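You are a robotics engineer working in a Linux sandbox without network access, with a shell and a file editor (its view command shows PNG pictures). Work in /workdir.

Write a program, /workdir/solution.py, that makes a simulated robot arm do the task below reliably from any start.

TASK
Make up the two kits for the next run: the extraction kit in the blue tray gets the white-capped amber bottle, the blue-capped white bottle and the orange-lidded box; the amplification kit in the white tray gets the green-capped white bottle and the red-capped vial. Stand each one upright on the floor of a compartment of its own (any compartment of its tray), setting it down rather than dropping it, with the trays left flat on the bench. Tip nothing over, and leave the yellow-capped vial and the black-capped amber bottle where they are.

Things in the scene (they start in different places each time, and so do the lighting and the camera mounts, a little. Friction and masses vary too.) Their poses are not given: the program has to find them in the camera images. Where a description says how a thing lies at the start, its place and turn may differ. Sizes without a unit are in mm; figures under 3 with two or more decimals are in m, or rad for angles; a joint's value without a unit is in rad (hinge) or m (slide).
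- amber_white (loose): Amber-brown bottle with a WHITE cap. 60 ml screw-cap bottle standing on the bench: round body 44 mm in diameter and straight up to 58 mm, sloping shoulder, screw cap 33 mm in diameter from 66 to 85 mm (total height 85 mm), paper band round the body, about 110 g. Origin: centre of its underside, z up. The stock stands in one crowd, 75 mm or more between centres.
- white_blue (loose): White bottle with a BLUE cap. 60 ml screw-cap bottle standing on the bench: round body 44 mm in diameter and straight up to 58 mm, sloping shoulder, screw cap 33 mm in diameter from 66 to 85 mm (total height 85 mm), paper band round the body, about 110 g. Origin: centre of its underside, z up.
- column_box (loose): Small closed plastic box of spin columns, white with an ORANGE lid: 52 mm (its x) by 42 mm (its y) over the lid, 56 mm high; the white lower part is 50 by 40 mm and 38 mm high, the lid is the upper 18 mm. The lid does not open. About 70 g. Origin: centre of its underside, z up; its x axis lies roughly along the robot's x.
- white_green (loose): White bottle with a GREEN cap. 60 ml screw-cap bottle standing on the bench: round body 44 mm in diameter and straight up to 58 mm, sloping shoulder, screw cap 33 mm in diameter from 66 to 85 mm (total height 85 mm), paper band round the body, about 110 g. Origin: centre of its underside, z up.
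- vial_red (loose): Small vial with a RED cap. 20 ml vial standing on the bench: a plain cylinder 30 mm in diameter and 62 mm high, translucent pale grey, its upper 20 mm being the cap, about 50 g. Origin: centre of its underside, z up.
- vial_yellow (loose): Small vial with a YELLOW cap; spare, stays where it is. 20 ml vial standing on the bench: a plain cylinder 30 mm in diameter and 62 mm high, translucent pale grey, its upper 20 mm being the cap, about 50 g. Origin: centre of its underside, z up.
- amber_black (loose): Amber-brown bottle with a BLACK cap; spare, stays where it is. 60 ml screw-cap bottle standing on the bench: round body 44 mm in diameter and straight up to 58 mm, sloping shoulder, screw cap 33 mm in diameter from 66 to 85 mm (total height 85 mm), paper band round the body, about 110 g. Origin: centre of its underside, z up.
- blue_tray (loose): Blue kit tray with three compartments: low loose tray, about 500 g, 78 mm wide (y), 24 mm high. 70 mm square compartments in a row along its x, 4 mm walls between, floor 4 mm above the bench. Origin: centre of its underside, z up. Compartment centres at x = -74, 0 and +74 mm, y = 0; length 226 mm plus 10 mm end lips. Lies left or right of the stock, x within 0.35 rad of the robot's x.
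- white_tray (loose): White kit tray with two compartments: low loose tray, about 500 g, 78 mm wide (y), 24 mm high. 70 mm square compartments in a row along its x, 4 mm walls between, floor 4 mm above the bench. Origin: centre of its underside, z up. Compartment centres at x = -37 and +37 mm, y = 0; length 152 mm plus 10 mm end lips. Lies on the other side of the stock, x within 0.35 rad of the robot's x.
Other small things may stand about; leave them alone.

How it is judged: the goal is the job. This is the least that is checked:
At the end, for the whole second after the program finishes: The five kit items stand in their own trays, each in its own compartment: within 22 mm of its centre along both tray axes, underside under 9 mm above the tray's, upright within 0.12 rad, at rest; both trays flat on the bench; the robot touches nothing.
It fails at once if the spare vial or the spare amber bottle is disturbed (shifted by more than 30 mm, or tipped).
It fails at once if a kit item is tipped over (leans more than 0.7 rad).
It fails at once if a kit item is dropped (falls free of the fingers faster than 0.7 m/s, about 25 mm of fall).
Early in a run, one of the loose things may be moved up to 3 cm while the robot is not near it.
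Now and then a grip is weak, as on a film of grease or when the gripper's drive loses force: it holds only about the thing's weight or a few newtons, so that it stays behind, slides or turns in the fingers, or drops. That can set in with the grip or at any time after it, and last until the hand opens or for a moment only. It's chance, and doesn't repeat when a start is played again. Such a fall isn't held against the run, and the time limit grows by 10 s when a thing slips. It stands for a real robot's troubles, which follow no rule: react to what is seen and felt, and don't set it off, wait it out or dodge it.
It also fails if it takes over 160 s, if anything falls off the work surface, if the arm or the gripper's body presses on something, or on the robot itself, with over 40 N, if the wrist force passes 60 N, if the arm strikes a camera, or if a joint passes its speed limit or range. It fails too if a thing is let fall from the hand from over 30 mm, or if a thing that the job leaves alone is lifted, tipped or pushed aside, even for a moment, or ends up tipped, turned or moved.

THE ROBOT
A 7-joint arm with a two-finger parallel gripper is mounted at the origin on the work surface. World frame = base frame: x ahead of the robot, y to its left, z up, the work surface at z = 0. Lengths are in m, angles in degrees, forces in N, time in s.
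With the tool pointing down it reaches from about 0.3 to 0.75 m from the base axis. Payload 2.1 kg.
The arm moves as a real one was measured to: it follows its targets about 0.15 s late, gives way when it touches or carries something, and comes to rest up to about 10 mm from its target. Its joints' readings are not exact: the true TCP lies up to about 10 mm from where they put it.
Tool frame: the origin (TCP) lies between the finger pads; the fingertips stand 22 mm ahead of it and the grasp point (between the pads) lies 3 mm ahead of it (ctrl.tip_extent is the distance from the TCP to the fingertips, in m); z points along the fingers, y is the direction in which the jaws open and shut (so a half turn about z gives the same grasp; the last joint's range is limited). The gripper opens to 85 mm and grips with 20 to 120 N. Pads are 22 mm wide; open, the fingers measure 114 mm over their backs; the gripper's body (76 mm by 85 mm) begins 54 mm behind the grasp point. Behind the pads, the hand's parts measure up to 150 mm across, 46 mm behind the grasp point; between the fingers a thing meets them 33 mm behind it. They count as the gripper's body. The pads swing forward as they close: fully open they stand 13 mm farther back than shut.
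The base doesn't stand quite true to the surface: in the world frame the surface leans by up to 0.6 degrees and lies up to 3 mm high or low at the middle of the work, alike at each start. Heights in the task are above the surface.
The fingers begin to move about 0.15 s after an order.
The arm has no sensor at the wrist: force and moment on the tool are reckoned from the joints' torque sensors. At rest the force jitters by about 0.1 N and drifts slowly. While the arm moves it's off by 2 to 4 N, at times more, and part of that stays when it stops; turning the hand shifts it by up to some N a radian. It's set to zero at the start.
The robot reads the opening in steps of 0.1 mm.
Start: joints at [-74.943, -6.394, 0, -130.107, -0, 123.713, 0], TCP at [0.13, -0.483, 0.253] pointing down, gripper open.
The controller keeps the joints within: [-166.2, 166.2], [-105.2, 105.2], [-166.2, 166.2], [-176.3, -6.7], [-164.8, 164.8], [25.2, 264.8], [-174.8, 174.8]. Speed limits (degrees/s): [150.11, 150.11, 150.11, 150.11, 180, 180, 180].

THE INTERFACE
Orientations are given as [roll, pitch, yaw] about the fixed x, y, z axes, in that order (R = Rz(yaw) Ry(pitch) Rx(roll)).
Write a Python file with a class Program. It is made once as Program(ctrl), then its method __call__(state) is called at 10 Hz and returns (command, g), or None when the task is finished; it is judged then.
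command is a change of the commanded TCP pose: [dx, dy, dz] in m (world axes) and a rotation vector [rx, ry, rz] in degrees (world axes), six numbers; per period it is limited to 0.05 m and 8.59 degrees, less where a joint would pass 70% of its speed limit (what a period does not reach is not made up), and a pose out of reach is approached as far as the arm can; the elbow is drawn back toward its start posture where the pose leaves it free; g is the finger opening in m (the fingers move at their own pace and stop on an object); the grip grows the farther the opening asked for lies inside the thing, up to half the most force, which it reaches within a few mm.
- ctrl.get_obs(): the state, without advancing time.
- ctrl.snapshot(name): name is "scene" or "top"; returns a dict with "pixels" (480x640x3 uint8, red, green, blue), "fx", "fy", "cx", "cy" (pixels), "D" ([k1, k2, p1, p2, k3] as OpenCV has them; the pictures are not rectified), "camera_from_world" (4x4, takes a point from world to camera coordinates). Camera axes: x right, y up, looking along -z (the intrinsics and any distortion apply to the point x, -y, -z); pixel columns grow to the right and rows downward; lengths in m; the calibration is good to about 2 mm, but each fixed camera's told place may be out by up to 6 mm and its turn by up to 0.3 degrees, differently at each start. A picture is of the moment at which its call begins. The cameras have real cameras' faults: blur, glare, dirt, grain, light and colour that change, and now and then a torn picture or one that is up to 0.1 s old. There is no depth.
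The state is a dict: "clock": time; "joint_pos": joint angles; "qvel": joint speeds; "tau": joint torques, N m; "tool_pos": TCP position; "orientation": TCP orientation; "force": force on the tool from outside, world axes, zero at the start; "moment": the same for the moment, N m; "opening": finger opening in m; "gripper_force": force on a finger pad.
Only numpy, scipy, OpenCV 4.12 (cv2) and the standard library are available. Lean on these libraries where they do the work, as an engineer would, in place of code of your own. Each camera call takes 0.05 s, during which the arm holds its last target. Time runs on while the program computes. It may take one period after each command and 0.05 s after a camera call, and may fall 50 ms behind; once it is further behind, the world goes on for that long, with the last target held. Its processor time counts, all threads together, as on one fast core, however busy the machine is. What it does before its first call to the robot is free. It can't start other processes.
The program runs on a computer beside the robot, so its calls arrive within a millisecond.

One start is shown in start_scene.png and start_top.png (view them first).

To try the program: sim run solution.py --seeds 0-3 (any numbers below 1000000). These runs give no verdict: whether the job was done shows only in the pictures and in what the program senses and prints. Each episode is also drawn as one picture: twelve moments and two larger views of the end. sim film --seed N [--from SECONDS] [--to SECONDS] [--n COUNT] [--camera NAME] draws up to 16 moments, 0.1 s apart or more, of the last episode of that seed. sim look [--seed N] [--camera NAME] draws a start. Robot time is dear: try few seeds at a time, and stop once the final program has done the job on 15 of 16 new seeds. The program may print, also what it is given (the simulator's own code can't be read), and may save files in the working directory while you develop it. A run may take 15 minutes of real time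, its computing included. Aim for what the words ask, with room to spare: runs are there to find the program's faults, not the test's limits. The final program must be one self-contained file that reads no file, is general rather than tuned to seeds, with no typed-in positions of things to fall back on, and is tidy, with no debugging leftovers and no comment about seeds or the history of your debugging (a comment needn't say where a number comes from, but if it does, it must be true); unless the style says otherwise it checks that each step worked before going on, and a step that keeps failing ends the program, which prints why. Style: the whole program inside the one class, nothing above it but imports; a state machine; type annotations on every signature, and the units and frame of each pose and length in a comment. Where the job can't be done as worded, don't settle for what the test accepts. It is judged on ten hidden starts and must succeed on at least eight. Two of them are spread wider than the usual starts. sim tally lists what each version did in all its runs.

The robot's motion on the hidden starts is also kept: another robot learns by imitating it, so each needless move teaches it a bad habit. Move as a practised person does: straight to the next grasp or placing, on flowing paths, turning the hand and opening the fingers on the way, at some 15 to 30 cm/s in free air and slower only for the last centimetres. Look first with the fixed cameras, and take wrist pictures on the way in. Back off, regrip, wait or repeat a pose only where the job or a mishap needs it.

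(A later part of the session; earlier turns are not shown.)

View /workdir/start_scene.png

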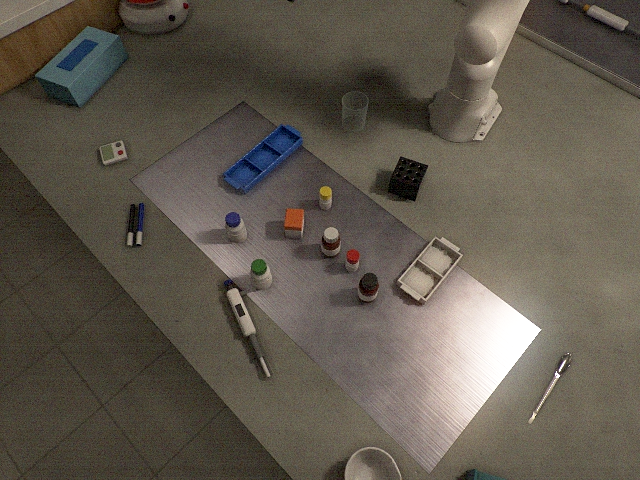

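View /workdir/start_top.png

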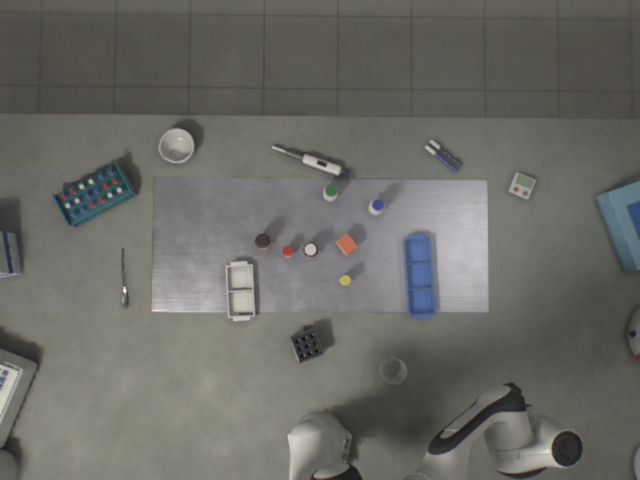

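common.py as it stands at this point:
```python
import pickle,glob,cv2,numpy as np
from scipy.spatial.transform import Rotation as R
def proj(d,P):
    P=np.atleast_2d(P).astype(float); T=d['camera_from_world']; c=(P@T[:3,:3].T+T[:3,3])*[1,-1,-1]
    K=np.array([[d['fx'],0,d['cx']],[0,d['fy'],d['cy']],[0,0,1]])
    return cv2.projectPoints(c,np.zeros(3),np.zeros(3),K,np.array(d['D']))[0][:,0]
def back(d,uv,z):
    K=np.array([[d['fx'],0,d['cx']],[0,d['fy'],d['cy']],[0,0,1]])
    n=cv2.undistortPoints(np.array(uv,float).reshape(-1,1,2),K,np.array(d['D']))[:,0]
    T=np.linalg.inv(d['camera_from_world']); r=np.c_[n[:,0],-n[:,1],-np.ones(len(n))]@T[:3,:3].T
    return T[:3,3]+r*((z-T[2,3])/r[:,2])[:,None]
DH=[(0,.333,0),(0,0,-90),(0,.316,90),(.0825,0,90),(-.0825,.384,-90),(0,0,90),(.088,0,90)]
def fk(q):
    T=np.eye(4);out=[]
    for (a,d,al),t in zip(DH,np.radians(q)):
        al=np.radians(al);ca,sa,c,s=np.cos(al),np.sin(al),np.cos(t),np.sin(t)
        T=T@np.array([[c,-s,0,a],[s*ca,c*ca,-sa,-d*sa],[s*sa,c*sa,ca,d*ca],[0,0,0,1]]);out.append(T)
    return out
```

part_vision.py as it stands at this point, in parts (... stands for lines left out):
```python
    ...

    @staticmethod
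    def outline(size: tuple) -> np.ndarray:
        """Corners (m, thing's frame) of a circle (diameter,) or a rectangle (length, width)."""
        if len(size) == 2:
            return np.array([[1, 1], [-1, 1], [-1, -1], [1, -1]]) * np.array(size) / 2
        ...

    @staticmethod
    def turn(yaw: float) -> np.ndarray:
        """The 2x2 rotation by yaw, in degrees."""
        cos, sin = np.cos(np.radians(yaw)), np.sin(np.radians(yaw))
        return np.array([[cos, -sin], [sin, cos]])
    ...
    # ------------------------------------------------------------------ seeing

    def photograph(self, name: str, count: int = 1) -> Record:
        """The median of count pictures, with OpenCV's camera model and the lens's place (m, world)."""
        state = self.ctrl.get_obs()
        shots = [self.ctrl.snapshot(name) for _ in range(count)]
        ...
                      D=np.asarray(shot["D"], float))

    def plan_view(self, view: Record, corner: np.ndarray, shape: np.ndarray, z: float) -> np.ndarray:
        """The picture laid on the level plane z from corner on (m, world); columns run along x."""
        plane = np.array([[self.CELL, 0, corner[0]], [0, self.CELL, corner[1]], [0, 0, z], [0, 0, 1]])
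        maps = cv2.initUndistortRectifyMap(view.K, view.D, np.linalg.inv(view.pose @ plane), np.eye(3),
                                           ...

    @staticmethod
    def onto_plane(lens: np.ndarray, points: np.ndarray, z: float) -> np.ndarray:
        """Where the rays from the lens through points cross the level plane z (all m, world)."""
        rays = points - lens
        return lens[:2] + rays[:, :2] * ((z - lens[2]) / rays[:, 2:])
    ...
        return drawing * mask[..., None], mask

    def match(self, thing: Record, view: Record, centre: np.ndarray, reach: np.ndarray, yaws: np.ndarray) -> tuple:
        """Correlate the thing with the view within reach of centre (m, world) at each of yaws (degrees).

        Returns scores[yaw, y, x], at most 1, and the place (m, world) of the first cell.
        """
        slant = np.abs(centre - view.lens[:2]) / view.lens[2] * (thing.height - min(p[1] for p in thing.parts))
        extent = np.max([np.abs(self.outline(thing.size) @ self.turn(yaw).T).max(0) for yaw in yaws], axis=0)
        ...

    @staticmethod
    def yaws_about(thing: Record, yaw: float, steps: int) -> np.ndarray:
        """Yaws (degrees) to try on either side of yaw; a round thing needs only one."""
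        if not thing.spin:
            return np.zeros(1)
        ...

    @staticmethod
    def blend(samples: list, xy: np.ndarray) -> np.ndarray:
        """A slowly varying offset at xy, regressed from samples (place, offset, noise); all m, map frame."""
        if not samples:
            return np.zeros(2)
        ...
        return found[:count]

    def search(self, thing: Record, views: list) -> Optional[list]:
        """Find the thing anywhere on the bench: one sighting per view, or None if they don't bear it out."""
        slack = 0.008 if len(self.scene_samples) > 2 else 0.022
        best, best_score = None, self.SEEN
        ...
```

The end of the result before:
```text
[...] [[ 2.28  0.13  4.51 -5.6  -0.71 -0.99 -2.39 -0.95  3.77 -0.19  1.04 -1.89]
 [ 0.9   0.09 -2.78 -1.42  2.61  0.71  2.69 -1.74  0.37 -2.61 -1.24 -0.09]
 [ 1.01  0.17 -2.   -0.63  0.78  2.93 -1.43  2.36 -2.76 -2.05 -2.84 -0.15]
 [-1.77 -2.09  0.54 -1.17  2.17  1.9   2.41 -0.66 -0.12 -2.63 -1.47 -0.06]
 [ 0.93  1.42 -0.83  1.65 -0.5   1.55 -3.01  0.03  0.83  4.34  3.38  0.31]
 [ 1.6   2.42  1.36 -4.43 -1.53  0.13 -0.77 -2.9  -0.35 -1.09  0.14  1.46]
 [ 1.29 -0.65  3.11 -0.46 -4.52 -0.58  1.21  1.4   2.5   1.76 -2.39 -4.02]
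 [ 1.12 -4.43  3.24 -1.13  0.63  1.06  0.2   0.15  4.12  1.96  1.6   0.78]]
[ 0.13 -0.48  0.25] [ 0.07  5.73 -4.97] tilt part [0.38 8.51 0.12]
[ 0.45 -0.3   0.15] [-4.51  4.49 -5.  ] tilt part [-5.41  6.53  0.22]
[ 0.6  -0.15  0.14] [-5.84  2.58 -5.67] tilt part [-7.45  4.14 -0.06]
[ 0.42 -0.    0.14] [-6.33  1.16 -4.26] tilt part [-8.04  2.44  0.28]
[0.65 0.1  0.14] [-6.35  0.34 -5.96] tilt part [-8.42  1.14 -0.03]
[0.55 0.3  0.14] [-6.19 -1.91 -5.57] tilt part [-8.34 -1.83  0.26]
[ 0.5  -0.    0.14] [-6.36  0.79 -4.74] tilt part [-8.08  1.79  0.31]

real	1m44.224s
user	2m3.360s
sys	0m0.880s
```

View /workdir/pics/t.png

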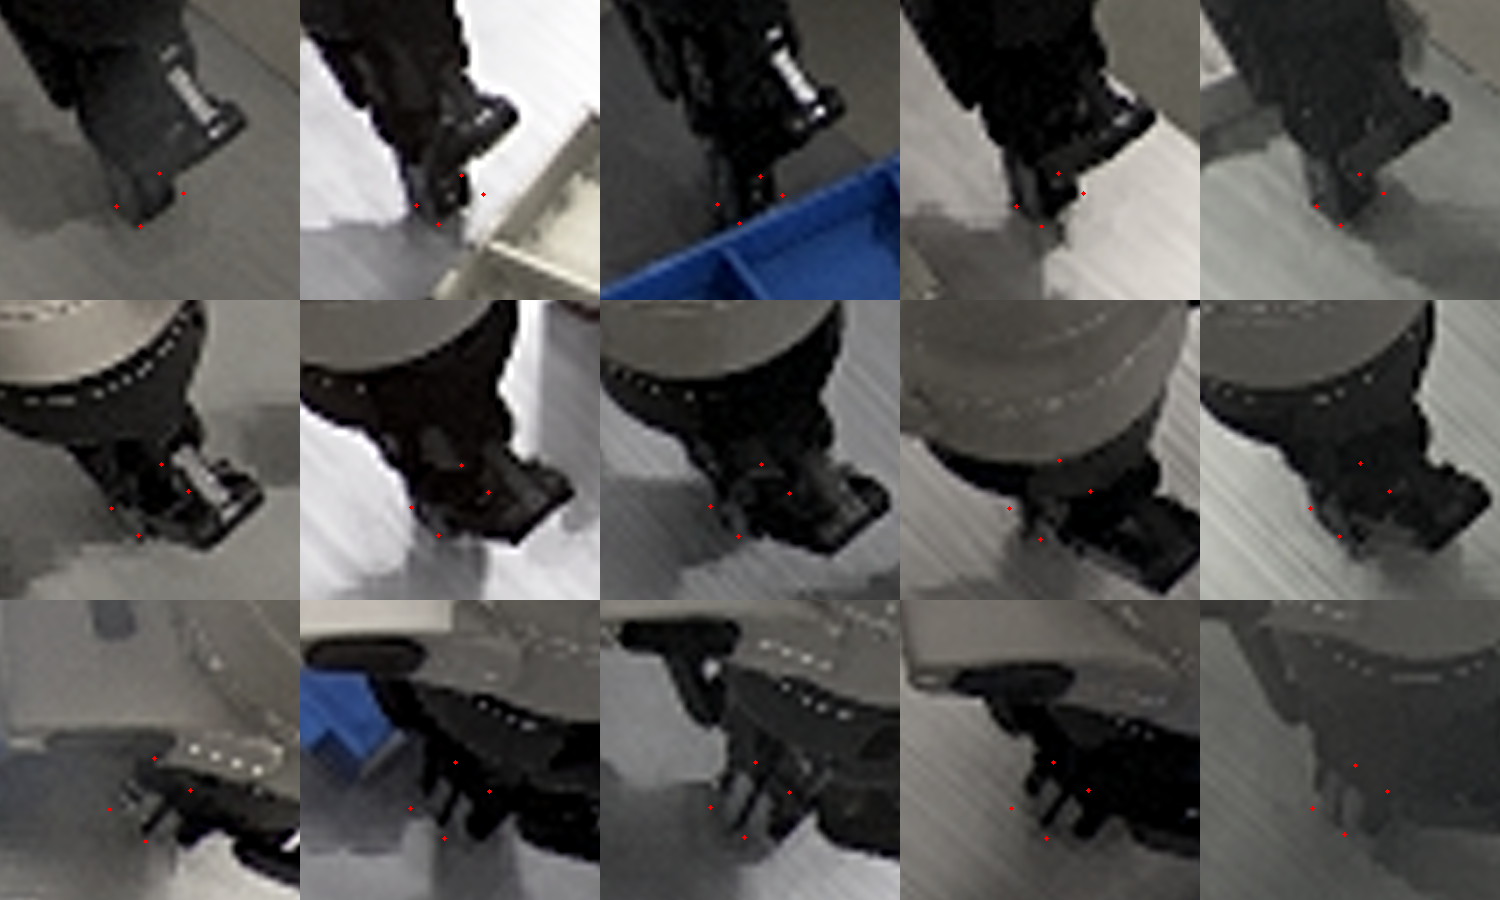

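```bash
cd /workdir; cat > solution.py <<'E'
import itertools
from types import SimpleNamespace as Record
from typing import Any, Optional

import cv2
import numpy as np
from scipy import fft
from scipy.spatial.transform import Rotation


class Program:
    """Make up the two kits: a state machine that finds, picks and sets down the five items.

    Frames: "world" is the robot's base frame, with z = 0 on the bench. "map" is the world as the top
    camera sees it, a few mm aside. Things are found and paths planned in the map frame; the dark cap on
    the robot's wrist, seen by the same camera, ties the hand to it.
    A "pose" is [x, y, z (m), tilt about x, tilt about y, yaw (degrees)] of the TCP, pointing down.
    """

    # Arm: modified Denavit-Hartenberg rows (a in m, d in m, alpha in degrees), the last ending at the TCP.
    LINKS = ((0, 0.333, 0), (0, 0, -90), (0, 0.316, 90), (0.0825, 0, 90), (-0.0825, 0.384, -90),
             (0, 0, 90), (0.088, 0.2584, 90))
    # True joint angles less the readings, degrees, calibrated from pictures of the arm and touches on the bench.
    JOINT_OFFSETS = np.array([-0.01, 0.34, 0.01, -0.07, 0.53, -1.0, 0.0])
    LAG = 0.245           # s from issuing a moving target until the arm is read to be there
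    PAD_AHEAD = 0.003     # grasp point ahead of the TCP, m

    AREA = np.array([[0.30, -0.54], [0.82, 0.54]])  # corners of the searched bench, m, map frame
    CELL = 0.002          # pixel size of a plan view, m
    SEEN = 0.5            # least match score that counts as a sighting
    SURE = 0.65           # match score that ends a search
    # Rows turn red, green, blue into brightness and two colour differences.
    OPPONENT = np.array([[0.58, 0.58, 0.58], [0.71, -0.71, 0.0], [0.41, 0.41, -0.82]], np.float32)

    FLOOR = 0.004         # tray floor above the bench, m
    SIDE_ROOM = 0.020     # kept beside things in passing, m
    HEAD_ROOM = 0.016     # kept above things in passing, m
    TOP_SPEED = 0.30      # m/s
    ACCELERATION = 0.9    # m/s^2
    TURN_SPEED = 70.0     # degrees/s
    CREEP = 0.020         # m/s, for the last millimetres of setting down
    MAX_TRIES = 4         # per item

    def __init__(self, ctrl: Any) -> None:
        self.ctrl = ctrl
        self.things = self.catalogue()
        self.scene_samples: list = []   # where the scene camera sees things, less the map frame
        self.hand_samples: list = []    # where the map frame has the hand, less the world
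        self.history: list = []         # (clock in s, commanded pose in the robot's own reckoning)
        self.drift = np.zeros(6)        # pose reached (map frame) less pose commanded
        self.target = np.zeros(6)       # pose wanted now, map frame
        self.hand = np.zeros(6)         # pose reached, map frame
        self.opening = 0.085            # finger opening asked for, m
        self.free = np.ones(3)          # 1 for each world axis along which nothing holds the hand
        self.item: Optional[Record] = None
        self.path: Optional[Record] = None
        self.state: dict = {}
        self.last_glance = 0.0          # s
        self.enter(self.survey)
        self.log = []; self.pics = []  # DBG

    def __call__(self, state: dict) -> Optional[tuple]:
        """Run the current phase; a phase returns True to hand over at once to the one it has entered."""
        self.sense(state)
        while self.phase is not None and self.phase():
            pass
        self.log.append((state, self.phase.__name__ if self.phase else None, self.item.name if self.item else None, self.hand.copy(), self.target.copy(), self.drift.copy(), self.opening))  # DBG
        if self.phase is None: __import__('pickle').dump((self.log, self.pics, self.hand_samples), open('/workdir/data/r_%s.pkl' % self.tag, 'wb'))  # DBG
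        return None if self.phase is None else (self.command(), self.opening)

    def enter(self, phase: Any) -> bool:
        """Switch to a phase (None ends the program)."""
        self.phase, self.ticks = phase, 0
        return True

    def say(self, text: str) -> None:
        print(f"[{self.state['clock']:5.1f} s] {text}")

    def give_up(self, reason: str) -> bool:
        self.say(f"stopped: {reason}")
        return self.enter(None)

#PHASES

#MOTION

#VISION
E
cat > part_vision.py <<'E'
    # ------------------------------------------------------------------ the things

    @staticmethod
    def outline(size: tuple) -> np.ndarray:
        """Corners (m, thing's frame) of a circle (diameter,) or a rectangle (length, width)."""
        if len(size) == 2:
            return np.array([[1, 1], [-1, 1], [-1, -1], [1, -1]]) * np.array(size) / 2
        angles = np.linspace(0, 2 * np.pi, 24, endpoint=False)
        return np.c_[np.cos(angles), np.sin(angles)] * size[0] / 2

    @staticmethod
    def describe(size: tuple, parts: list, weights: tuple, **more: Any) -> Record:
        """A thing to be found in pictures.

        size: footprint, m. parts: prisms (outline, bottom, top in m, thing's frame; colour), lowest first.
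        weights: how far brightness and the two colour differences tell the thing from the bench.
        spin: how far it may be turned, degrees. slots: x of its compartments, m, thing's frame.
        tray: where it belongs. grip_z: grasp point above its underside, m.
        xy (m) and yaw (degrees) are its pose in the map frame; slot is the compartment it stands in.
        """
        fields = dict(spin=0, slots=(), ridges=False, tray=None, grip_z=0.0) | more
        return Record(size=size, parts=parts, height=parts[-1][2], weights=np.float32(weights),
                      xy=None, yaw=0.0, slot=None, checked=False, tries=0, scores={}, **fields)

    def catalogue(self) -> dict:
        """All things by name, in the order in which they are searched for; lengths in m, thing's frame."""
        amber, paper, blue, white = (0.3, 0.1, 0.07), (0.65, 0.65, 0.65), (0.12, 0.33, 0.75), (0.9, 0.9, 0.9)
        by_colour, by_both = (0, 1, 1), (0.6, 1, 1)

        def bottle(cap: tuple, is_amber: bool, tray: Optional[str]) -> Record:
            body = self.outline((0.044,))
            glass = [(body, 0, 0.010, amber), (body, 0.010, 0.040, paper), (body, 0.040, 0.060, amber)]
            parts = (glass if is_amber else []) + [(self.outline((0.033,)), 0.066, 0.085, cap)]
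            return self.describe((0.044,), parts, by_both if is_amber else by_colour, tray=tray, grip_z=0.059)

        def vial(cap: tuple, tray: Optional[str]) -> Record:
            parts = [(self.outline((0.030,)), 0.042, 0.062, cap)]
            return self.describe((0.030,), parts, by_colour, tray=tray, grip_z=0.051)

        lid = [(self.outline((0.052, 0.042)), 0.038, 0.056, (0.9, 0.42, 0.15))]
        tub = [(self.outline((0.246, 0.054)), 0.020, 0.024, blue), (self.outline((0.226, 0.078)), 0, 0.024, blue)]
        rim = [(self.outline((0.152, 0.004)) + (0, y), 0.024, 0.024, white) for y in (-0.037, 0.037)]
        rim += [(self.outline((0.004, 0.078)) + (x, 0), 0.024, 0.024, white) for x in (-0.074, 0, 0.074)]
        things = {
            "blue_tray": self.describe((0.246, 0.078), tub, by_colour, spin=36, slots=(-0.074, 0.0, 0.074)),
            "column_box": self.describe((0.052, 0.042), lid, by_colour, spin=90, tray="blue_tray", grip_z=0.051),
            "white_green": bottle((0.15, 0.5, 0.2), False, "white_tray"),
            "white_blue": bottle((0.15, 0.17, 0.65), False, "blue_tray"),
            "vial_red": vial((0.8, 0.15, 0.17), "white_tray"),
            "vial_yellow": vial((0.85, 0.75, 0.2), None),
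            "amber_white": bottle(white, True, "blue_tray"),
            "amber_black": bottle((0.15, 0.15, 0.15), True, None),
            "white_tray": self.describe((0.172, 0.078), rim, (1, 0, 0), spin=36, slots=(-0.037, 0.037), ridges=True),
        }
        for name, thing in things.items():
            thing.name = name
        return things

    @staticmethod
    def turn(yaw: float) -> np.ndarray:
        """The 2x2 rotation by yaw, in degrees."""
        cos, sin = np.cos(np.radians(yaw)), np.sin(np.radians(yaw))
        return np.array([[cos, -sin], [sin, cos]])

    def distance(self, thing: Record, xy: np.ndarray) -> np.ndarray:
        """How far (m) points xy (m, map frame) lie outside the thing's footprint."""
        local = (xy - thing.xy) @ self.turn(thing.yaw)
        if len(thing.size) == 1:
            return np.linalg.norm(local, axis=-1) - thing.size[0] / 2
        return np.linalg.norm(np.maximum(np.abs(local) - np.array(thing.size) / 2, 0), axis=-1)

    def slot_xy(self, tray: Record, slot: int) -> np.ndarray:
        """Centre of a compartment, m, map frame."""
        return tray.xy + self.turn(tray.yaw)[:, 0] * tray.slots[slot]

    def others(self, thing: Optional[Record]) -> list:
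        """The things with a known place, except the one given."""
        return [other for other in self.things.values() if other is not thing and other.xy is not None]

    # ------------------------------------------------------------------ seeing

    def photograph(self, name: str, count: int = 1) -> Record:
        """The median of count pictures, with OpenCV's camera model and the lens's place (m, world)."""
        frames = self.link_frames(self.ctrl.get_obs()["joint_pos"])
        st0 = self.ctrl.get_obs()  # DBG
        shots = [self.ctrl.snapshot(name) for _ in range(count)]
        shot = shots[0]
        self.pics.append(dict(shot, name=name, st=st0, phase=self.phase.__name__, things={k: (t.xy, t.yaw) for k, t in self.things.items()}))  # DBG
        pixels = shot["pixels"] if count == 1 else np.median([s["pixels"] for s in shots], axis=0)
        pose = np.diag([1.0, -1.0, -1.0]) @ np.asarray(shot["camera_from_world"])[:3]
        return Record(name=name, frames=frames, pose=pose, lens=-pose[:, :3].T @ pose[:, 3],
                      image=cv2.transform(pixels.astype(np.float32), self.OPPONENT / 255),
                      K=np.array([[shot["fx"], 0, shot["cx"]], [0, shot["fy"], shot["cy"]], [0, 0, 1]]),
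                      D=np.asarray(shot["D"], float))

    def plan_view(self, view: Record, corner: np.ndarray, shape: np.ndarray, z: float) -> np.ndarray:
        """The picture laid on the level plane z from corner on (m, world); columns run along x."""
        plane = np.array([[self.CELL, 0, corner[0]], [0, self.CELL, corner[1]], [0, 0, z], [0, 0, 1]])
        maps = cv2.initUndistortRectifyMap(view.K, view.D, np.linalg.inv(view.pose @ plane), np.eye(3),
                                           (int(shape[0]), int(shape[1])), cv2.CV_32FC1)
        return cv2.remap(view.image, *maps, cv2.INTER_LINEAR, borderMode=cv2.BORDER_REPLICATE)

    @staticmethod
    def onto_plane(lens: np.ndarray, points: np.ndarray, z: float) -> np.ndarray:
        """Where the rays from the lens through points cross the level plane z (all m, world)."""
        rays = points - lens
        return lens[:2] + rays[:, :2] * ((z - lens[2]) / rays[:, 2:])

    @staticmethod
    def features(thing: Record, image: np.ndarray) -> np.ndarray:
        """Layers that mark the thing out: its weighted channels, or thin bright lines for a white rim."""
        if not thing.ridges:
            return np.array([image[..., k] * weight for k, weight in enumerate(thing.weights) if weight])
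        smooth = cv2.GaussianBlur(image[..., 0], (0, 0), 0.7)
        detail = smooth - cv2.GaussianBlur(smooth, (0, 0), 2.0)
        level = np.sqrt(cv2.blur(detail * detail, (11, 11)) + 0.008 ** 2)
        return (0.2 * detail / level)[None]

    def template(self, thing: Record, lens: np.ndarray, xy: np.ndarray, yaw: float, half: np.ndarray) -> tuple:
        """Draw the thing at xy (m, world), yaw (degrees) as a plan view at its top shows it; half in pixels.

        Returns the drawing's layers, with zero mean and unit spread and times the mask, and the mask.
        """
        fine = 3
        shape = (2 * half + 1) * fine
        canvas = cv2.merge([np.full((shape[1], shape[0]), value, np.uint8) for value in (128, 128, 128, 0)])
        for outline, bottom, top, colour in thing.parts:
            rings = []
            for z in (bottom, top):
                points = np.c_[xy + outline @ self.turn(yaw).T, np.full(len(outline), z)]
                cells = (self.onto_plane(lens, points, thing.height) - xy) / self.CELL + half
                rings.append(np.int32(np.round((cells * fine + fine // 2) * 16)))
            paint = 255 * np.array(colour)
            cv2.fillConvexPoly(canvas, cv2.convexHull(np.vstack(rings)), (*(0.75 * paint), 255), shift=4)
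            cv2.fillConvexPoly(canvas, rings[1], (*paint, 255), shift=4)
        canvas = cv2.resize(canvas, None, fx=1 / fine, fy=1 / fine, interpolation=cv2.INTER_AREA)
        canvas = canvas.astype(np.float32) / 255
        mask = cv2.dilate(canvas[..., 3], cv2.getStructuringElement(cv2.MORPH_ELLIPSE, (7, 7)))
        mask /= mask.sum()
        drawing = cv2.GaussianBlur(cv2.transform(canvas[..., :3], self.OPPONENT), (0, 0), 0.7)
        drawing = self.features(thing, drawing)
        drawing -= (drawing * mask).sum((1, 2), keepdims=True)
        return drawing * mask / np.sqrt((drawing * drawing * mask).sum()), mask

    def match(self, thing: Record, view: Record, centre: np.ndarray, reach: np.ndarray, yaws: np.ndarray) -> tuple:
        """Correlate the thing with the view within reach of centre (m, world) at each of yaws (degrees).

        Returns normalised scores[yaw, y, x], at most 1, and the place (m, world) of the first cell.
        """
        slant = np.abs(centre - view.lens[:2]) / view.lens[2] * (thing.height - min(p[1] for p in thing.parts))
        extent = np.max([np.abs(self.outline(thing.size) @ self.turn(yaw).T).max(0) for yaw in yaws], axis=0)
        half = np.ceil((extent + slant + 0.010) / self.CELL).astype(int)
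        cells = np.ceil(reach / self.CELL).astype(int)
        image = self.plan_view(view, centre - (cells + half) * self.CELL, 2 * (cells + half) + 1, thing.height)
        layers = self.features(thing, image)
        shape = [fft.next_fast_len(n, real=True) for n in layers.shape[1:]]
        spectra, power = fft.rfft2(layers, shape), fft.rfft2((layers * layers).sum(0), shape)
        valid = np.s_[..., :2 * cells[1] + 1, :2 * cells[0] + 1]
        scores = []
        for yaw in yaws:
            drawing, mask = (fft.rfft2(a, shape).conj() for a in self.template(thing, view.lens, centre, yaw, half))
            likeness = fft.irfft2((spectra * drawing).sum(0), shape)[valid]
            spread = fft.irfft2(power * mask, shape)[valid] - (fft.irfft2(spectra * mask, shape)[valid] ** 2).sum(0)
            scores.append(likeness / np.sqrt(np.abs(spread) + 0.035 ** 2))
        return np.array(scores), centre - cells * self.CELL

    def sight(self, thing: Record, view: Record, xy: np.ndarray, reach: float, yaws: np.ndarray) -> Record:
        """The best match within reach (m) of xy: its place (m, map frame), yaw (degrees) and score."""
        shift = self.blend(self.scene_samples, xy) if view.name == "scene" else np.zeros(2)
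        scores, corner = self.match(thing, view, xy + shift, np.full(2, reach), yaws)
        peak = np.array(np.unravel_index(scores.argmax(), scores.shape))
        exact = peak.astype(float)
        for axis, step in enumerate(np.eye(3, dtype=int)):
            if 0 < peak[axis] < scores.shape[axis] - 1:
                before, at, after = (scores[tuple(peak + k * step)] for k in (-1, 0, 1))
                exact[axis] += 0.5 * (after - before) / (2 * at - before - after + 1e-9)
        return Record(xy=corner + exact[:0:-1] * self.CELL - shift, score=float(scores.max()),
                      yaw=float(np.interp(exact[0], np.arange(len(yaws)), yaws)))

    @staticmethod
    def yaws_about(thing: Record, yaw: float, steps: int) -> np.ndarray:
        """Yaws (degrees) to try on either side of yaw; a round thing needs only one."""
        if not thing.spin:
            return np.zeros(1)
        return yaw + np.arange(-steps, steps + 1) * (2.0 if thing.slots else 6.0)

    @staticmethod
    def blend(samples: list, xy: np.ndarray) -> np.ndarray:
        """A slowly varying offset at xy, regressed from samples (place, offset, noise); all m, map frame."""
        if not samples:
            return np.zeros(2)
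        places, offsets, noise = (np.array(column) for column in zip(*samples))
        places = np.vstack([places, xy])
        distance = np.linalg.norm(places[:, None] - places, axis=-1)
        prior = 0.008 ** 2 + 0.003 ** 2 * np.exp(-0.5 * (distance / 0.4) ** 2)
        return prior[-1, :-1] @ np.linalg.solve(prior[:-1, :-1] + np.diag(noise ** 2), offsets)

    def candidates(self, thing: Record, view: Record) -> list:
        """The likeliest places (m, world) and yaws (degrees) on the bench, clear of the things found."""
        area, blue_tray = self.AREA.copy(), self.things["blue_tray"]
        if thing.ridges and blue_tray.xy is not None:
            area[int(blue_tray.xy[1] > 0), 1] = 0.0
        yaws = np.zeros(1)
        if thing.slots:
            yaws = np.arange(-thing.spin, thing.spin + 1, 3.0 if thing.ridges else 9.0)
        scores, corner = self.match(thing, view, area.mean(0), np.ptp(area, axis=0) / 2, yaws)
        best, found = scores.max(0), []
        for _ in range(15):
            cell = cv2.minMaxLoc(best)[3]
            xy = corner + np.array(cell) * self.CELL
            cv2.circle(best, cell, 20, -1.0, -1)
            if all(self.distance(other, xy) > 0.012 for other in self.others(thing)):
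                found.append((xy, yaws[scores[:, cell[1], cell[0]].argmax()]))
        return found[:3]

    def search(self, thing: Record, views: list) -> Optional[list]:
        """Find the thing anywhere on the bench: one sighting per view, or None if they don't bear it out."""
        slack = 0.008 if len(self.scene_samples) > 2 else 0.022
        best, best_score = None, self.SEEN
        for xy, yaw in (candidate for view in views for candidate in self.candidates(thing, view)):
            yaws = self.yaws_about(thing, yaw, 2) if thing.slots or not thing.spin else np.arange(-90.0, 90.0, 15.0)
            sightings = [self.sight(thing, view, xy, slack, yaws) for view in views]
            score = np.mean([s.score for s in sightings])
            if score > best_score:
                best, best_score = sightings, score
            if best_score > self.SURE:
                break
        if best is None:
            return None
        yaws = self.yaws_about(thing, max((s.score, s.yaw) for s in best)[1], 2)
        return [self.sight(thing, view, s.xy, 0.004, yaws) for view, s in zip(views, best)]

    def locate(self, thing: Record, views: list) -> bool:
        """Search both views and set the thing's pose. Colour blobs also tie the scene camera to the map."""
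        sightings = self.search(thing, views)
        if sightings is None:
            return False
        top, scene = sightings
        if not thing.weights[0] and min(top.score, scene.score) > self.SURE:
            seen_at = scene.xy + self.blend(self.scene_samples, scene.xy)
            self.scene_samples.append((top.xy, seen_at - top.xy, 0.001))
            scene.xy = seen_at - self.blend(self.scene_samples, top.xy)
        trust = np.maximum([top.score, scene.score], 0.05) ** 4
        thing.xy = np.average([top.xy, scene.xy], axis=0, weights=trust * (3, 1))
        thing.yaw = float(np.average([top.yaw, scene.yaw], weights=trust))
        thing.scores = {"top": top.score, "scene": scene.score}
        return True

    def in_view(self, thing: Record, lens: np.ndarray, frames: list) -> bool:
        """Whether the arm, taken as a chain of balls, leaves the thing clear as seen from lens (m, world)."""
        tcp, down = frames[6][:3, 3], frames[6][:3, 2]
        joints = [frames[1][:3, 3], frames[3][:3, 3], frames[4][:3, 3], tcp - 0.30 * down, tcp - 0.03 * down]
        balls = np.vstack([np.linspace(a, b, 8) for a, b in itertools.pairwise(joints)])
        radii = np.repeat([0.09, 0.11, 0.06, 0.065], 8)
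        places = [self.slot_xy(thing, k) for k in range(len(thing.slots))] or [thing.xy]
        rays = np.c_[places, np.full(len(places), thing.height)] - lens
        rays /= np.linalg.norm(rays, axis=1, keepdims=True)
        return bool((np.linalg.norm(np.cross((balls - lens)[None], rays[:, None]), axis=-1) > radii + 0.02).all())

    def find_wrist(self, view: Record, noise: float) -> None:
        """Measure where the top view has the wrist's dark cap, against the joints; noise in m."""
        up, outward = -view.frames[6][:3, 2], view.frames[5][:3, 0]
        centre = view.frames[6][:3, 3] + 0.3318 * up  # m, world
        angles = np.linspace(0, 2 * np.pi, 24, endpoint=False)
        harmonics = np.cos(np.outer(angles, np.arange(4)))
        radius = harmonics @ (0.0339, -0.0009, 0.0005, 0.0006)  # of the cap's edge, m, about the last joint's axis
        rise = harmonics @ (0.0, -0.0083, -0.0009, -0.0010)     # m, along that axis
        edge = np.c_[radius * np.cos(angles), radius * np.sin(angles), rise] @ [outward, np.cross(up, outward), up]
        outline = self.onto_plane(view.lens, centre + edge, centre[2]) - centre[:2]
        cap = self.describe((0.072,), [(outline, centre[2], centre[2], (0.1, 0.1, 0.1))], (1, 0, 0))
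        seen = self.sight(cap, view, centre[:2], 0.022, np.zeros(1))
        if 1: self.say(f"  wrist {self.phase.__name__} {np.round((seen.xy - centre[:2]) * 1e3, 1)} score {seen.score:.2f} was {np.round(self.blend(self.hand_samples, centre[:2]) * 1e3, 1)} at {centre.round(2)}")  # DBG
        if seen.score > self.SURE:
            self.hand_samples.append((centre[:2], seen.xy - centre[:2], noise))

    def follow_things(self, view: Record, things: list) -> None:
        """Check that the things in view are where they were; a move counts when a second picture agrees."""
        again = None
        for thing in things:
            if not self.in_view(thing, view.lens, view.frames):
                continue
            least = max(0.4, 0.75 * thing.scores[view.name])
            seen = self.sight(thing, view, thing.xy, 0.010, self.yaws_about(thing, thing.yaw, 0))
            moved = np.linalg.norm(seen.xy - thing.xy) > (0.004 if view.name == "top" else 0.006)
            if thing.slot is not None and not thing.checked:
                self.say(f"  check {thing.name} {view.name} {seen.score:.2f} off {np.round((seen.xy - self.slot_xy(self.things[thing.tray], thing.slot)) @ self.turn(self.things[thing.tray].yaw) * 1e3, 1)} hand-frame {np.round((seen.xy - thing.rel[:2]) @ self.turn(thing.rel[5]) * 1e3, 1)} yaw {thing.rel[5]:.0f} at {thing.xy.round(2)}")  # DBG
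            if seen.score > least and not moved:
                self.note(thing, seen)
                continue
            seen = self.sight(thing, view, thing.xy, 0.042, self.yaws_about(thing, thing.yaw, 0))
            if thing.spin:
                seen = self.sight(thing, view, seen.xy, 0.010, self.yaws_about(thing, thing.yaw, 3))
            if seen.score < least:
                self.say(f"  unseen {thing.name} {view.name} {seen.score:.2f}/{thing.scores[view.name]:.2f}")  # DBG
                continue
            again = again or self.photograph(view.name)
            second = self.sight(thing, again, seen.xy, 0.006, self.yaws_about(thing, seen.yaw, 0))
            if second.score > least and np.linalg.norm(second.xy - seen.xy) < 0.002:
                self.say(f"{thing.name} is {1000 * np.linalg.norm(seen.xy - thing.xy):.0f} mm from where it was")
                self.say(f"  {view.name} {seen.score:.2f} dyaw {seen.yaw - thing.yaw:.1f} hand dist {np.linalg.norm(self.hand[:2] - thing.xy):.2f}")  # DBG
                thing.xy, thing.yaw = seen.xy, seen.yaw
                self.note(thing, seen)

    def note(self, thing: Record, seen: Record) -> None:
        """Count a placed item as checked if it is seen in its compartment, and as still to do if not."""
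        if thing.slot is not None:
            tray = self.things[thing.tray]
            thing.checked = np.abs((seen.xy - self.slot_xy(tray, thing.slot)) @ self.turn(tray.yaw)).max() < 0.018
            if not thing.checked:
                thing.slot = None
E
cat > part_motion.py <<'E'
    # ------------------------------------------------------------------ moving

    def link_frames(self, joints: np.ndarray) -> list:
        """The true 4x4 frame (m, world) of each link for joint readings in degrees; the last is the TCP's."""
        frames, frame = [], np.eye(4)
        for (a, d, alpha), angle in zip(self.LINKS, joints + self.JOINT_OFFSETS):
            twist, swing = np.eye(4), np.eye(4)
            twist[1:3, 1:3], twist[0, 3] = self.turn(alpha), a
            swing[:2, :2], swing[2, 3] = self.turn(angle), d
            frame = frame @ twist @ swing
            frames.append(frame)
        return frames

    @staticmethod
    def attitude(pose: np.ndarray) -> Rotation:
        """The tool's orientation in the world for a pose."""
        return Rotation.from_euler("xzxy", [180, pose[5], pose[3], pose[4]], degrees=True) if False else (
            Rotation.from_euler("zxy", pose[[5, 3, 4]], degrees=True) * Rotation.from_euler("x", 180, degrees=True))

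    @staticmethod
    def pose_of(position: np.ndarray, matrix: np.ndarray) -> np.ndarray:
        """The pose for a TCP position (m) and the tool's rotation matrix, in their frame."""
        yaw, tilt_x, tilt_y = Rotation.from_matrix(matrix * (1, -1, -1)).as_euler("zxy", degrees=True)
        return np.r_[position, tilt_x, tilt_y, yaw]

    def sense(self, state: dict) -> None:
        """Work out the hand's pose in the map frame, and how far it settles from what is commanded."""
        self.state = state
        self.frames = self.link_frames(state["joint_pos"])
        self.hand = self.pose_of(self.frames[6][:3, 3], self.frames[6][:3, :3])
        self.hand[:2] += self.blend(self.hand_samples, self.hand[:2])
        if not self.history:
            matrix = Rotation.from_euler("xyz", state["orientation"], degrees=True).as_matrix()
            self.history = [(state["clock"], self.pose_of(state["tool_pos"], matrix))]
            self.target, self.drift = self.hand.copy(), self.hand - self.history[0][1]
        clocks, poses = zip(*self.history[-8:])
        due = np.array([np.interp(state["clock"] - self.LAG, clocks, axis) for axis in np.transpose(poses)])
        self.drift += np.r_[0.3 * self.free, 0.15 * self.free[:2], 0.0] * (self.hand - due - self.drift)

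    def command(self) -> np.ndarray:
        """The step (m and degrees, world axes) from the last commanded pose to the one that yields the target."""
        last = self.history[-1][1]
        step = self.target - self.drift - last
        step /= max(1.0, np.linalg.norm(step[:3]) / 0.049, np.linalg.norm(step[3:]) / 8.4)
        self.history.append((self.ctrl.get_obs()["clock"], last + step))
        return np.r_[step[:3], (self.attitude(last + step) * self.attitude(last).inv()).as_rotvec(degrees=True)]

    def clearances(self, xy: np.ndarray, yaw: np.ndarray, opening: float, held: Optional[Record],
                   things: list) -> tuple:
        """Set the hand, as upright cylinders, at places xy (m, map frame) and yaws (degrees) among things.

        Returns the sideways gaps [place, pair] between each part and thing, and for each such pair the
        TCP height above which the part clears the thing (all m).
        """
        # Each part: offset along the jaws, radius, underside above the TCP; m, tool frame.
        parts = [(0.0, 0.045, 0.048)]
        for side in (-1, 1):
            parts += [(side * (opening / 2 + 0.004), 0.013, -self.ctrl.tip_extent),
                      (side * (opening / 2 + 0.016), 0.018, 0.008), (side * 0.057, 0.020, 0.028)]
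        if held is not None:
            parts.append((0.0, np.linalg.norm(held.size) / 2, -held.grip_z - self.PAD_AHEAD - self.sag))
        offsets, radii, undersides = np.transpose(parts)
        jaws = np.c_[-np.sin(np.radians(yaw)), np.cos(np.radians(yaw))]
        centres = xy[:, None] + offsets[:, None] * jaws[:, None]
        gaps = np.hstack([self.distance(thing, centres) - radii for thing in things])
        tops = [thing.height + (0.0 if thing.slot is None else self.FLOOR) for thing in things]
        return gaps, np.concatenate([top - undersides for top in tops])

    def best_yaw(self, xy: np.ndarray, z: float, yaws: np.ndarray, opening: float, item: Record) -> tuple:
        """Of yaws (degrees), the roomiest with least turning for the TCP at xy, z (m, map frame); and its cost."""
        gaps, heights = self.clearances(np.tile(xy, (len(yaws), 1)), yaws, opening, None, self.others(item))
        room = np.where(heights + 0.006 > z, gaps, 1.0).min(1)
        costs = 60 * np.maximum(0.022 - room, 0) + np.abs(yaws - self.target[5]) / 180 + 0.6 * (yaws / 90) ** 2
        costs[np.abs(yaws) > 120] = np.inf
        return yaws[costs.argmin()], costs.min()

    def heights_needed(self, goal: np.ndarray, shares: np.ndarray, held: Optional[Record]) -> np.ndarray:
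        """Least TCP heights (m) at the given shares of the straight way from the target to the pose goal."""
        poses = self.target + shares[:, None] * (goal - self.target)
        opening = max(self.opening, self.state["opening"])
        gaps, heights = self.clearances(poses[:, :2], poses[:, 5], opening, held, self.others(held))
        least = 0.085 + self.ctrl.tip_extent if held is None else held.grip_z + self.PAD_AHEAD + self.sag + 0.008
        return np.where(gaps < self.SIDE_ROOM, heights, 0.0).max(1).clip(min=least) + self.HEAD_ROOM

    def duration(self, length: float) -> float:
        """Time (s) for a smooth stroke of the given length (m)."""
        return max(1.5 * length / self.TOP_SPEED, np.sqrt(6 * length / self.ACCELERATION), 0.1)

    @staticmethod
    def ease(share: np.ndarray) -> np.ndarray:
        """The share of a smooth stroke's length covered after a share of its time."""
        share = np.clip(share, 0, 1)
        return share * share * (3 - 2 * share)

    def plan(self, goal: np.ndarray, held: Optional[Record]) -> None:
        """Plan one flowing path to the pose goal (map frame): rise, cross and descend, overlapped where clear."""
        start = self.target.copy()
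        length = np.linalg.norm(goal[:2] - start[:2])
        cross = max(self.duration(length), 1.5 * abs(goal[5] - start[5]) / self.TURN_SPEED)
        times = np.linspace(0, cross, 60)
        shares = self.ease(times / cross)
        needed = self.heights_needed(goal, shares, held)
        cruise = max(needed.max() + 0.006, goal[2])
        rise, fall = self.duration(abs(cruise - start[2])), 1.15 * self.duration(cruise - goal[2])
        sweep = length + 0.001 * abs(goal[5] - start[5])  # m that the fingers travel sideways
        grid = np.linspace(0, 1, 50)
        when_up = rise * np.interp((needed - start[2]) / max(cruise - start[2], 1e-6), self.ease(grid), grid)
        when_down = fall * np.interp((cruise - needed) / max(cruise - goal[2], 1e-6), self.ease(grid), grid)
        cross_at = np.max((when_up - times)[shares * sweep > 0.003], initial=0.0)
        fall_at = cross_at + np.max((times - when_down)[(1 - shares) * sweep > 0.003], initial=0.0)
        if start[2] > cruise:
            rise = max(rise, cross)
        else:
            fall_at = max(fall_at, rise)
        self.path = Record(start=start, goal=goal.copy(), cruise=cruise, rise=rise, cross_at=cross_at, cross=cross,
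                           fall_at=fall_at, fall=fall, end=max(fall_at + fall, cross_at + cross, rise),
                           time=0.0, clock=None, shift=np.zeros(6), pace=np.zeros(6))

    def advance(self, goal: Optional[np.ndarray] = None) -> bool:
        """Move the target along the path, bending it toward a changed goal pose (map frame). True at its end."""
        path, clock = self.path, self.ctrl.get_obs()["clock"]
        path.time += 0.1 if path.clock is None else min(clock - path.clock, 0.15)
        path.clock = clock
        if goal is not None:
            path.pace = 0.35 * path.pace + 0.25 * (goal - path.goal - path.shift)
            path.shift += path.pace
        self.target = path.start + self.ease((path.time - path.cross_at) / path.cross) * (path.goal - path.start)
        self.target[2] = (path.start[2] + (path.cruise - path.start[2]) * self.ease(path.time / path.rise)
                          + (path.goal[2] - path.cruise) * self.ease((path.time - path.fall_at) / path.fall))
        self.target += path.shift
        return path.time >= path.end
E
cat > part_phases.py <<'E'
    # ------------------------------------------------------------------ phases

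    def survey(self) -> bool:
        """Find everything with the fixed cameras before moving."""
        views = [self.photograph("top", 3), self.photograph("scene", 3)]
        self.tag = '%04d' % (abs(views[0].lens[0] * 1e6) % 10000); self.say('tag ' + self.tag)  # DBG
        self.lenses = {view.name: view.lens for view in views}
        missing = [t.name for t in self.things.values() if t.xy is None and not self.locate(t, views)]
        self.ticks += 1
        if missing:
            return self.give_up(f"cannot find {', '.join(missing)}") if self.ticks >= 4 else False
        self.find_wrist(views[0], 0.003)
        return self.enter(self.choose)

    def choose(self) -> bool:
        """Pick the next item, so that the whole round is short and crosses over few things."""
        todo = [t for t in self.things.values() if t.tray and t.slot is None]
        if not todo:
            self.item = None
            self.plan(self.parking_pose(), None)
            return self.enter(self.withdraw)
        trays = [self.things[item.tray].xy for item in todo]
        ways = [np.linspace(item.xy, tray, 20) for item, tray in zip(todo, trays)]
        blocks = [[other is not item and self.distance(other, way).min() < 0.045 for other in todo]
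                  for item, way in zip(todo, ways)]

        def cost(order: tuple) -> float:
            starts = [self.hand[:2]] + [trays[k] for k in order]
            return sum(np.linalg.norm(todo[k].xy - starts[n]) + 0.12 * any(blocks[k][j] for j in order[n:])
                       for n, k in enumerate(order))

        self.item = item = todo[min(itertools.permutations(range(len(todo))), key=cost)[0]]
        item.tries += 1
        if item.tries > self.MAX_TRIES:
            return self.give_up(f"{item.name} would not be picked up and set down in {self.MAX_TRIES} tries")
        self.sag = 0.0
        self.grasp_turn = None
        self.plan(self.grasp_pose(), None)
        self.say(f"-> {item.name} {item.xy.round(3)} yaw {self.path.goal[5]:.0f} cruise {self.path.cruise:.3f}")  # DBG
        return self.enter(self.reach)

    def width(self, item: Record, turn: float) -> float:
        """The item's width (m) between jaws turned by turn (degrees) from its own axes."""
        return item.size[-1] if round(turn / 90) % 2 == 0 else item.size[0]

    def grasp_pose(self) -> np.ndarray:
        """The pose (map frame) at which to close on the item; the turn to it is chosen once."""
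        item = self.item
        z = item.grip_z + self.PAD_AHEAD
        if self.grasp_turn is None:
            turns = np.arange(-180.0, 181.0, 90.0 if item.spin else 5.0)
            if not item.spin:
                turns += self.target[5]
            yaw = self.best_yaw(item.xy, z, item.yaw + turns, item.size[-1] + 0.030, item)[0]
            self.grasp_turn = yaw - item.yaw
        return np.r_[item.xy, z, 0, 0, item.yaw + self.grasp_turn]

    def place_pose(self) -> np.ndarray:
        """The pose (map frame) at which the held item should be just above the floor of its compartment."""
        tray = self.things[self.item.tray]
        z = self.FLOOR + self.item.grip_z + self.PAD_AHEAD + self.sag + 0.003
        return np.r_[self.slot_xy(tray, self.slot), z, 0, 0, tray.yaw + self.place_turn]

    def parking_pose(self) -> np.ndarray:
        """A pose (map frame) above and behind the last tray, out of the scene camera's way."""
        return np.r_[self.target[0] - 0.05, self.target[1], 0.22, 0, 0, self.target[5]]

    def glance(self, thing: Record) -> None:
        """On the way, look now and then through a camera that has the thing in view."""
        if self.state["clock"] - self.last_glance < 0.4:
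            return
        for name, lens in self.lenses.items():
            if self.in_view(thing, lens, self.frames):
                view = self.photograph(name)
                self.last_glance = self.state["clock"]
                self.follow_things(view, self.others(self.item if self.phase == self.carry else None))
                if name == "top" and len(self.hand_samples) < 2: self.find_wrist(view, 1.0); self.hand_samples = self.hand_samples[:1]  # DBG
                return

    def reach(self) -> bool:
        """Go to the item, setting the fingers on the way."""
        item, path = self.item, self.path
        self.free[:] = 1
        if path.time > path.cross_at + 0.2:
            self.opening = min(self.width(item, self.grasp_turn) + 0.030, 0.085)
        if path.time < path.cross_at + path.cross:
            self.glance(item)
        elif self.ticks == 0:
            self.ticks = 1
            self.find_wrist(self.photograph("top"), 0.002)
        self.advance(self.grasp_pose())
        error = self.hand - self.grasp_pose()
        if path.time >= path.end and (np.linalg.norm(error[:2]) < 0.003 and error[2] < 0.008 or path.time > path.end + 1.0):
            self.say(f"  close err {np.round(error * [1e3, 1e3, 1e3, 1, 1, 1], 1)} late {path.time - path.end:.2f}")  # DBG
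            return self.enter(self.close)
        return False

    def close(self) -> bool:
        """Close the fingers, and check that they hold something of the item's width."""
        item, state = self.item, self.state
        self.opening = 0.0
        self.ticks += 1
        if self.ticks == 3:
            view = self.photograph("top")
            self.find_wrist(view, 0.0012)
            self.follow_things(view, self.others(item))
            self.free[:] = 0
        steady = self.ticks > 3 and abs(state["opening"] - self.grip) < 0.001
        self.grip = state["opening"]
        if not steady and self.ticks < 20:
            return False
        self.say(f"  grip {self.grip:.4f} force {state['gripper_force']:.1f} ticks {self.ticks} err {np.round((self.hand - self.grasp_pose()) * [1e3, 1e3, 1e3, 1, 1, 1], 1)}")  # DBG
        if abs(self.grip - self.width(item, self.grasp_turn)) > 0.005:
            return self.give_up("bad grip")
        self.plan_carry()
        return self.enter(self.carry)

    def plan_carry(self) -> None:
        """Choose the free compartment and the turn of the hand that make the easiest way, and plan it."""
        item, tray = self.item, self.things[self.item.tray]
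        taken = [t.slot for t in self.things.values() if t.tray == item.tray]
        yaws = tray.yaw + np.arange(-180.0, 181.0, 90.0) if item.spin else self.target[5] + np.arange(-120.0, 121.0, 5.0)
        options = []
        for self.slot in set(range(len(tray.slots))) - set(taken):
            self.place_turn = 0.0
            goal = self.place_pose()
            goal[5], cost = self.best_yaw(goal[:2], goal[2], yaws, self.grip + 0.024, item)
            cost += 3 * np.linalg.norm(goal[:2] - self.target[:2])
            cost += 6 * self.heights_needed(goal, np.linspace(0, 1, 40), item).max()
            options.append((cost, self.slot, goal[5] - tray.yaw))
        _, self.slot, self.place_turn = min(options)
        self.plan(self.place_pose(), item)
        self.say(f"  slot {self.slot} yaw {self.path.goal[5]:.0f} cruise {self.path.cruise:.3f}")  # DBG

    def carry(self) -> bool:
        """Take the item to its compartment."""
        path = self.path
        self.free[:] = path.time > 0.3
        if abs(self.state["opening"] - self.grip) > 0.003:
            self.say(f"SLIP {self.state['opening']:.4f} {self.state['gripper_force']:.1f}")
            return self.enter(self.slipped)
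        if path.cross_at < path.time < path.cross_at + path.cross:
            self.glance(self.things[self.item.tray])
        if self.advance(self.place_pose()):
            self.feel = []
            self.enter(self.set_down)
        return False

    def slipped(self) -> bool:
        self.ticks += 1
        if self.ticks % 3 == 0: self.photograph("scene")
        return self.give_up("slip") if self.ticks > 12 else False

    def set_down(self) -> bool:
        """Creep down until the item stands on the floor: the hand stalls and the force rises."""
        self.free[2] = 0
        self.feel.append((self.hand[2], self.state["force"][2]))
        self.ticks += 1
        heights, forces = np.transpose(self.feel[-4:])
        push = forces[-1] - forces.min()
        stalled = self.ticks > 2 and heights[-2] - heights[-1] < 0.0007
        if push > 5 or stalled and push > 1.0 or self.ticks > 20:
            self.say(f"  touch {self.ticks} dz {1e3 * (self.hand[2] - self.place_pose()[2] + .003):.1f} push {push:.1f} err {np.round((self.hand - self.place_pose()) * [1e3, 1e3, 1e3, 1, 1, 1], 1)}")  # DBG
            self.target[2] = self.hand[2] - 0.0005
            self.free[:] = 0
            return self.enter(self.release)
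        self.target[2] -= 0.1 * self.CREEP
        return False

    def release(self) -> bool:
        """Open the fingers clear of the item."""
        item = self.item
        self.opening = min(self.grip + 0.024, 0.085)
        self.ticks += 1
        if self.ticks == 1:
            view = self.photograph("top")
            self.find_wrist(view, 0.0012)
            self.follow_things(view, self.others(item))
            item.rel = self.hand.copy()  # DBG
        if self.state["opening"] < self.grip + 0.008:
            return self.give_up("the fingers do not open") if self.ticks > 30 else False
        item.xy, item.slot, item.checked = self.hand[:2].copy(), self.slot, False
        if item.spin:
            item.yaw = self.hand[5] - self.grasp_turn
        return self.enter(self.choose)

    def withdraw(self) -> bool:
        """Lift the hand away and check that every item stands in its compartment."""
        self.free[:] = 1
        if not self.advance():
            return False
        self.ticks += 1
        self.follow_things(self.photograph("scene" if self.ticks % 2 else "top"), self.others(None))
        unchecked = [t.name for t in self.things.values() if t.tray and not t.checked]
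        if not unchecked:
            self.say("both kits are made up")
            return self.enter(None)
        return self.give_up(f"cannot see {unchecked}") if self.ticks > 5 else False
E
python3 - <<'E'
s=open('solution.py').read()
for k,f in(('#PHASES','phases'),('#MOTION','motion'),('#VISION','vision')): s=s.replace(k+'\n',open(f'part_{f}.py').read())
s=s.replace('''Rotation.from_euler("xzxy", [180, pose[5], pose[3], pose[4]], degrees=True) if False else (
            Rotation.from_euler("zxy", pose[[5, 3, 4]], degrees=True) * Rotation.from_euler("x", 180, degrees=True))''','''Rotation.from_euler("zxy", pose[[5, 3, 4]], degrees=True) * Rotation.from_euler("x", 180, degrees=True)''')
open('dev.py','w').write(s)
E
rm part_*.py
cat > tv.py <<'E'
from common import *
import time,sys
cv2.setNumThreads(1)
ns={};exec(open('dev.py').read(),ns)
np.set_printoptions(precision=1,suppress=True,linewidth=200)
st=pickle.load(open(sorted(glob.glob('data/h_*'))[0],'rb'))[0][0][0]
class C:
    tip_extent=.022
    def __init__(s,ds): s.d={'top':ds[0::2]*5,'scene':ds[1::2]*5}
    def get_obs(s): return st
    def snapshot(s,n): return s.d[n].pop(0)
for i,f in enumerate(sorted(glob.glob('data/p_*'))):
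    ds=pickle.load(open(f,'rb'));p=ns['Program'](C(ds));t=time.process_time();o=[];p.say=o.append
    p(st)
    print(i,'%.2fs'%(time.process_time()-t),' '.join('%.2f/%.2f'%tuple(t.scores.values()) for t in p.things.values() if t.xy is not None),o[1:])
E
python3 tv.py
```

```text
0 0.71s 0.85/0.81 0.87/0.95 0.81/0.82 0.91/0.91 0.92/0.93 0.93/0.93 0.87/0.88 0.80/0.79 0.65/0.77 ['  wrist survey [-2.2 -0.8] score 0.86 was [0. 0.] at [ 0.1 -0.5  0.6]', '-> amber_white [0.5 0.1] yaw -35 cruise 0.129']
1 0.68s 0.87/0.75 0.94/0.94 0.82/0.82 0.92/0.91 0.94/0.92 0.94/0.93 0.86/0.80 0.85/0.79 0.74/0.77 ['  wrist survey [-0.1  7.4] score 0.87 was [0. 0.] at [ 0.1 -0.5  0.6]', '-> vial_red [ 0.5 -0.2] yaw 30 cruise 0.129']
2 0.87s 0.84/0.87 0.94/0.95 0.82/0.87 0.91/0.94 0.92/0.94 0.93/0.94 0.88/0.73 0.73/0.77 0.72/0.76 ['  wrist survey [-2.6 -7.7] score 0.89 was [0. 0.] at [ 0.1 -0.5  0.6]', '-> amber_white [ 0.5 -0.1] yaw -35 cruise 0.129']
3 1.17s 0.86/0.72 0.93/0.92 0.76/0.66 0.90/0.83 0.91/0.90 0.92/0.92 0.89/0.88 0.86/0.76 0.71/0.70 ['  wrist survey [-0.9  4.1] score 0.68 was [0. 0.] at [ 0.1 -0.5  0.6]', '-> column_box [0.7 0.1] yaw 2 cruise 0.129']
4 1.64s 0.82/0.83 0.93/0.92 0.79/0.86 0.91/0.93 0.90/0.94 0.92/0.94 0.88/0.83 0.79/0.78 0.57/0.77 ['  wrist survey [ 1.4 -0.2] score 0.89 was [0. 0.] at [ 0.1 -0.5  0.6]', '-> column_box [ 0.4 -0.1] yaw -2 cruise 0.129']
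5 1.12s 0.87/0.81 0.94/0.94 0.86/0.83 0.91/0.92 0.93/0.92 0.93/0.92 0.85/0.87 0.74/0.70 0.59/0.76 ['  wrist survey [-0.5  2.4] score 0.82 was [0. 0.] at [ 0.1 -0.5  0.6]', '-> white_green [ 0.5 -0.2] yaw -35 cruise 0.129']
6 1.07s 0.84/0.77 0.94/0.92 0.82/0.80 0.91/0.87 0.93/0.89 0.93/0.92 0.93/0.88 0.82/0.65 0.79/0.60 ['  wrist survey [ 1.9 -3.7] score 0.84 was [0. 0.] at [ 0.1 -0.5  0.6]', '-> amber_white [ 0.5 -0.1] yaw -35 cruise 0.129']
7 0.94s 0.82/0.81 0.91/0.89 0.78/0.74 0.88/0.76 0.92/0.90 0.92/0.93 0.89/0.65 0.85/0.76 0.72/0.60 ['  wrist survey [-2.1 -4.3] score 0.75 was [0. 0.] at [ 0.1 -0.5  0.6]', '-> white_blue [ 0.5 -0. ] yaw -35 cruise 0.129']
8 0.77s 0.80/0.71 0.83/0.94 0.83/0.85 0.90/0.92 0.92/0.92 0.90/0.93 0.71/0.85 0.76/0.76 0.67/0.74 ['  wrist survey [3.6 4.2] score 0.86 was [0. 0.] at [ 0.1 -0.5  0.6]', '-> amber_white [ 0.5 -0. ] yaw -5 cruise 0.129']
9 0.69s 0.87/0.86 0.94/0.94 0.81/0.81 0.90/0.92 0.94/0.95 0.94/0.93 0.88/0.81 0.83/0.63 0.77/0.76 ['  wrist survey [-0.  -2.6] score 0.89 was [0. 0.] at [ 0.1 -0.5  0.6]', '-> white_green [ 0.5 -0.2] yaw -35 cruise 0.129']
10 1.16s 0.87/0.80 0.95/0.93 0.83/0.75 0.92/0.90 0.93/0.92 0.94/0.92 0.87/0.90 0.76/0.75 0.70/0.62 ['  wrist survey [-2.3  2.2] score 0.88 was [0. 0.] at [ 0.1 -0.5  0.6]', '-> column_box [ 0.5 -0. ] yaw -14 cruise 0.129']
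11 1.27s 0.86/0.80 0.81/0.89 0.81/0.73 0.85/0.87 0.87/0.87 0.87/0.88 0.72/0.60 0.81/0.72 0.61/0.66 ['  wrist survey [-8.8 -2.3] score 0.04 was [0. 0.] at [ 0.1 -0.5  0.6]', '-> white_green [ 0.6 -0.1] yaw -35 cruise 0.129']
12 1.06s 0.86/0.80 0.94/0.91 0.78/0.77 0.92/0.87 0.92/0.86 0.93/0.88 0.87/0.86 0.82/0.72 0.66/0.78 ['  wrist survey [-1.4  8.2] score 0.85 was [0. 0.] at [ 0.1 -0.5  0.6]', '-> column_box [0.5 0. ] yaw -12 cruise 0.129']
13 1.20s 0.82/0.85 0.90/0.95 0.73/0.83 0.89/0.92 0.92/0.95 0.90/0.93 0.90/0.87 0.82/0.81 0.49/0.80 ['  wrist survey [4.  4.8] score 0.86 was [0. 0.] at [ 0.1 -0.5  0.6]', '-> white_green [0.5 0. ] yaw -70 cruise 0.129']
14 0.78s 0.81/0.78 0.92/0.92 0.77/0.84 0.90/0.91 0.92/0.94 0.92/0.92 0.83/0.77 0.82/0.75 0.72/0.77 ['  wrist survey [1.1 3.5] score 0.91 was [0. 0.] at [ 0.1 -0.5  0.6]', '-> column_box [ 0.5 -0.2] yaw -35 cruise 0.129']
15 1.35s 0.84/0.76 0.93/0.92 0.78/0.79 0.90/0.90 0.91/0.88 0.92/0.89 0.76/0.83 0.83/0.71 0.70/0.75 ['  wrist survey [-1.4 -0.9] score 0.85 was [0. 0.] at [ 0.1 -0.5  0.6]', '-> column_box [0.4 0.1] yaw 36 cruise 0.129']
```

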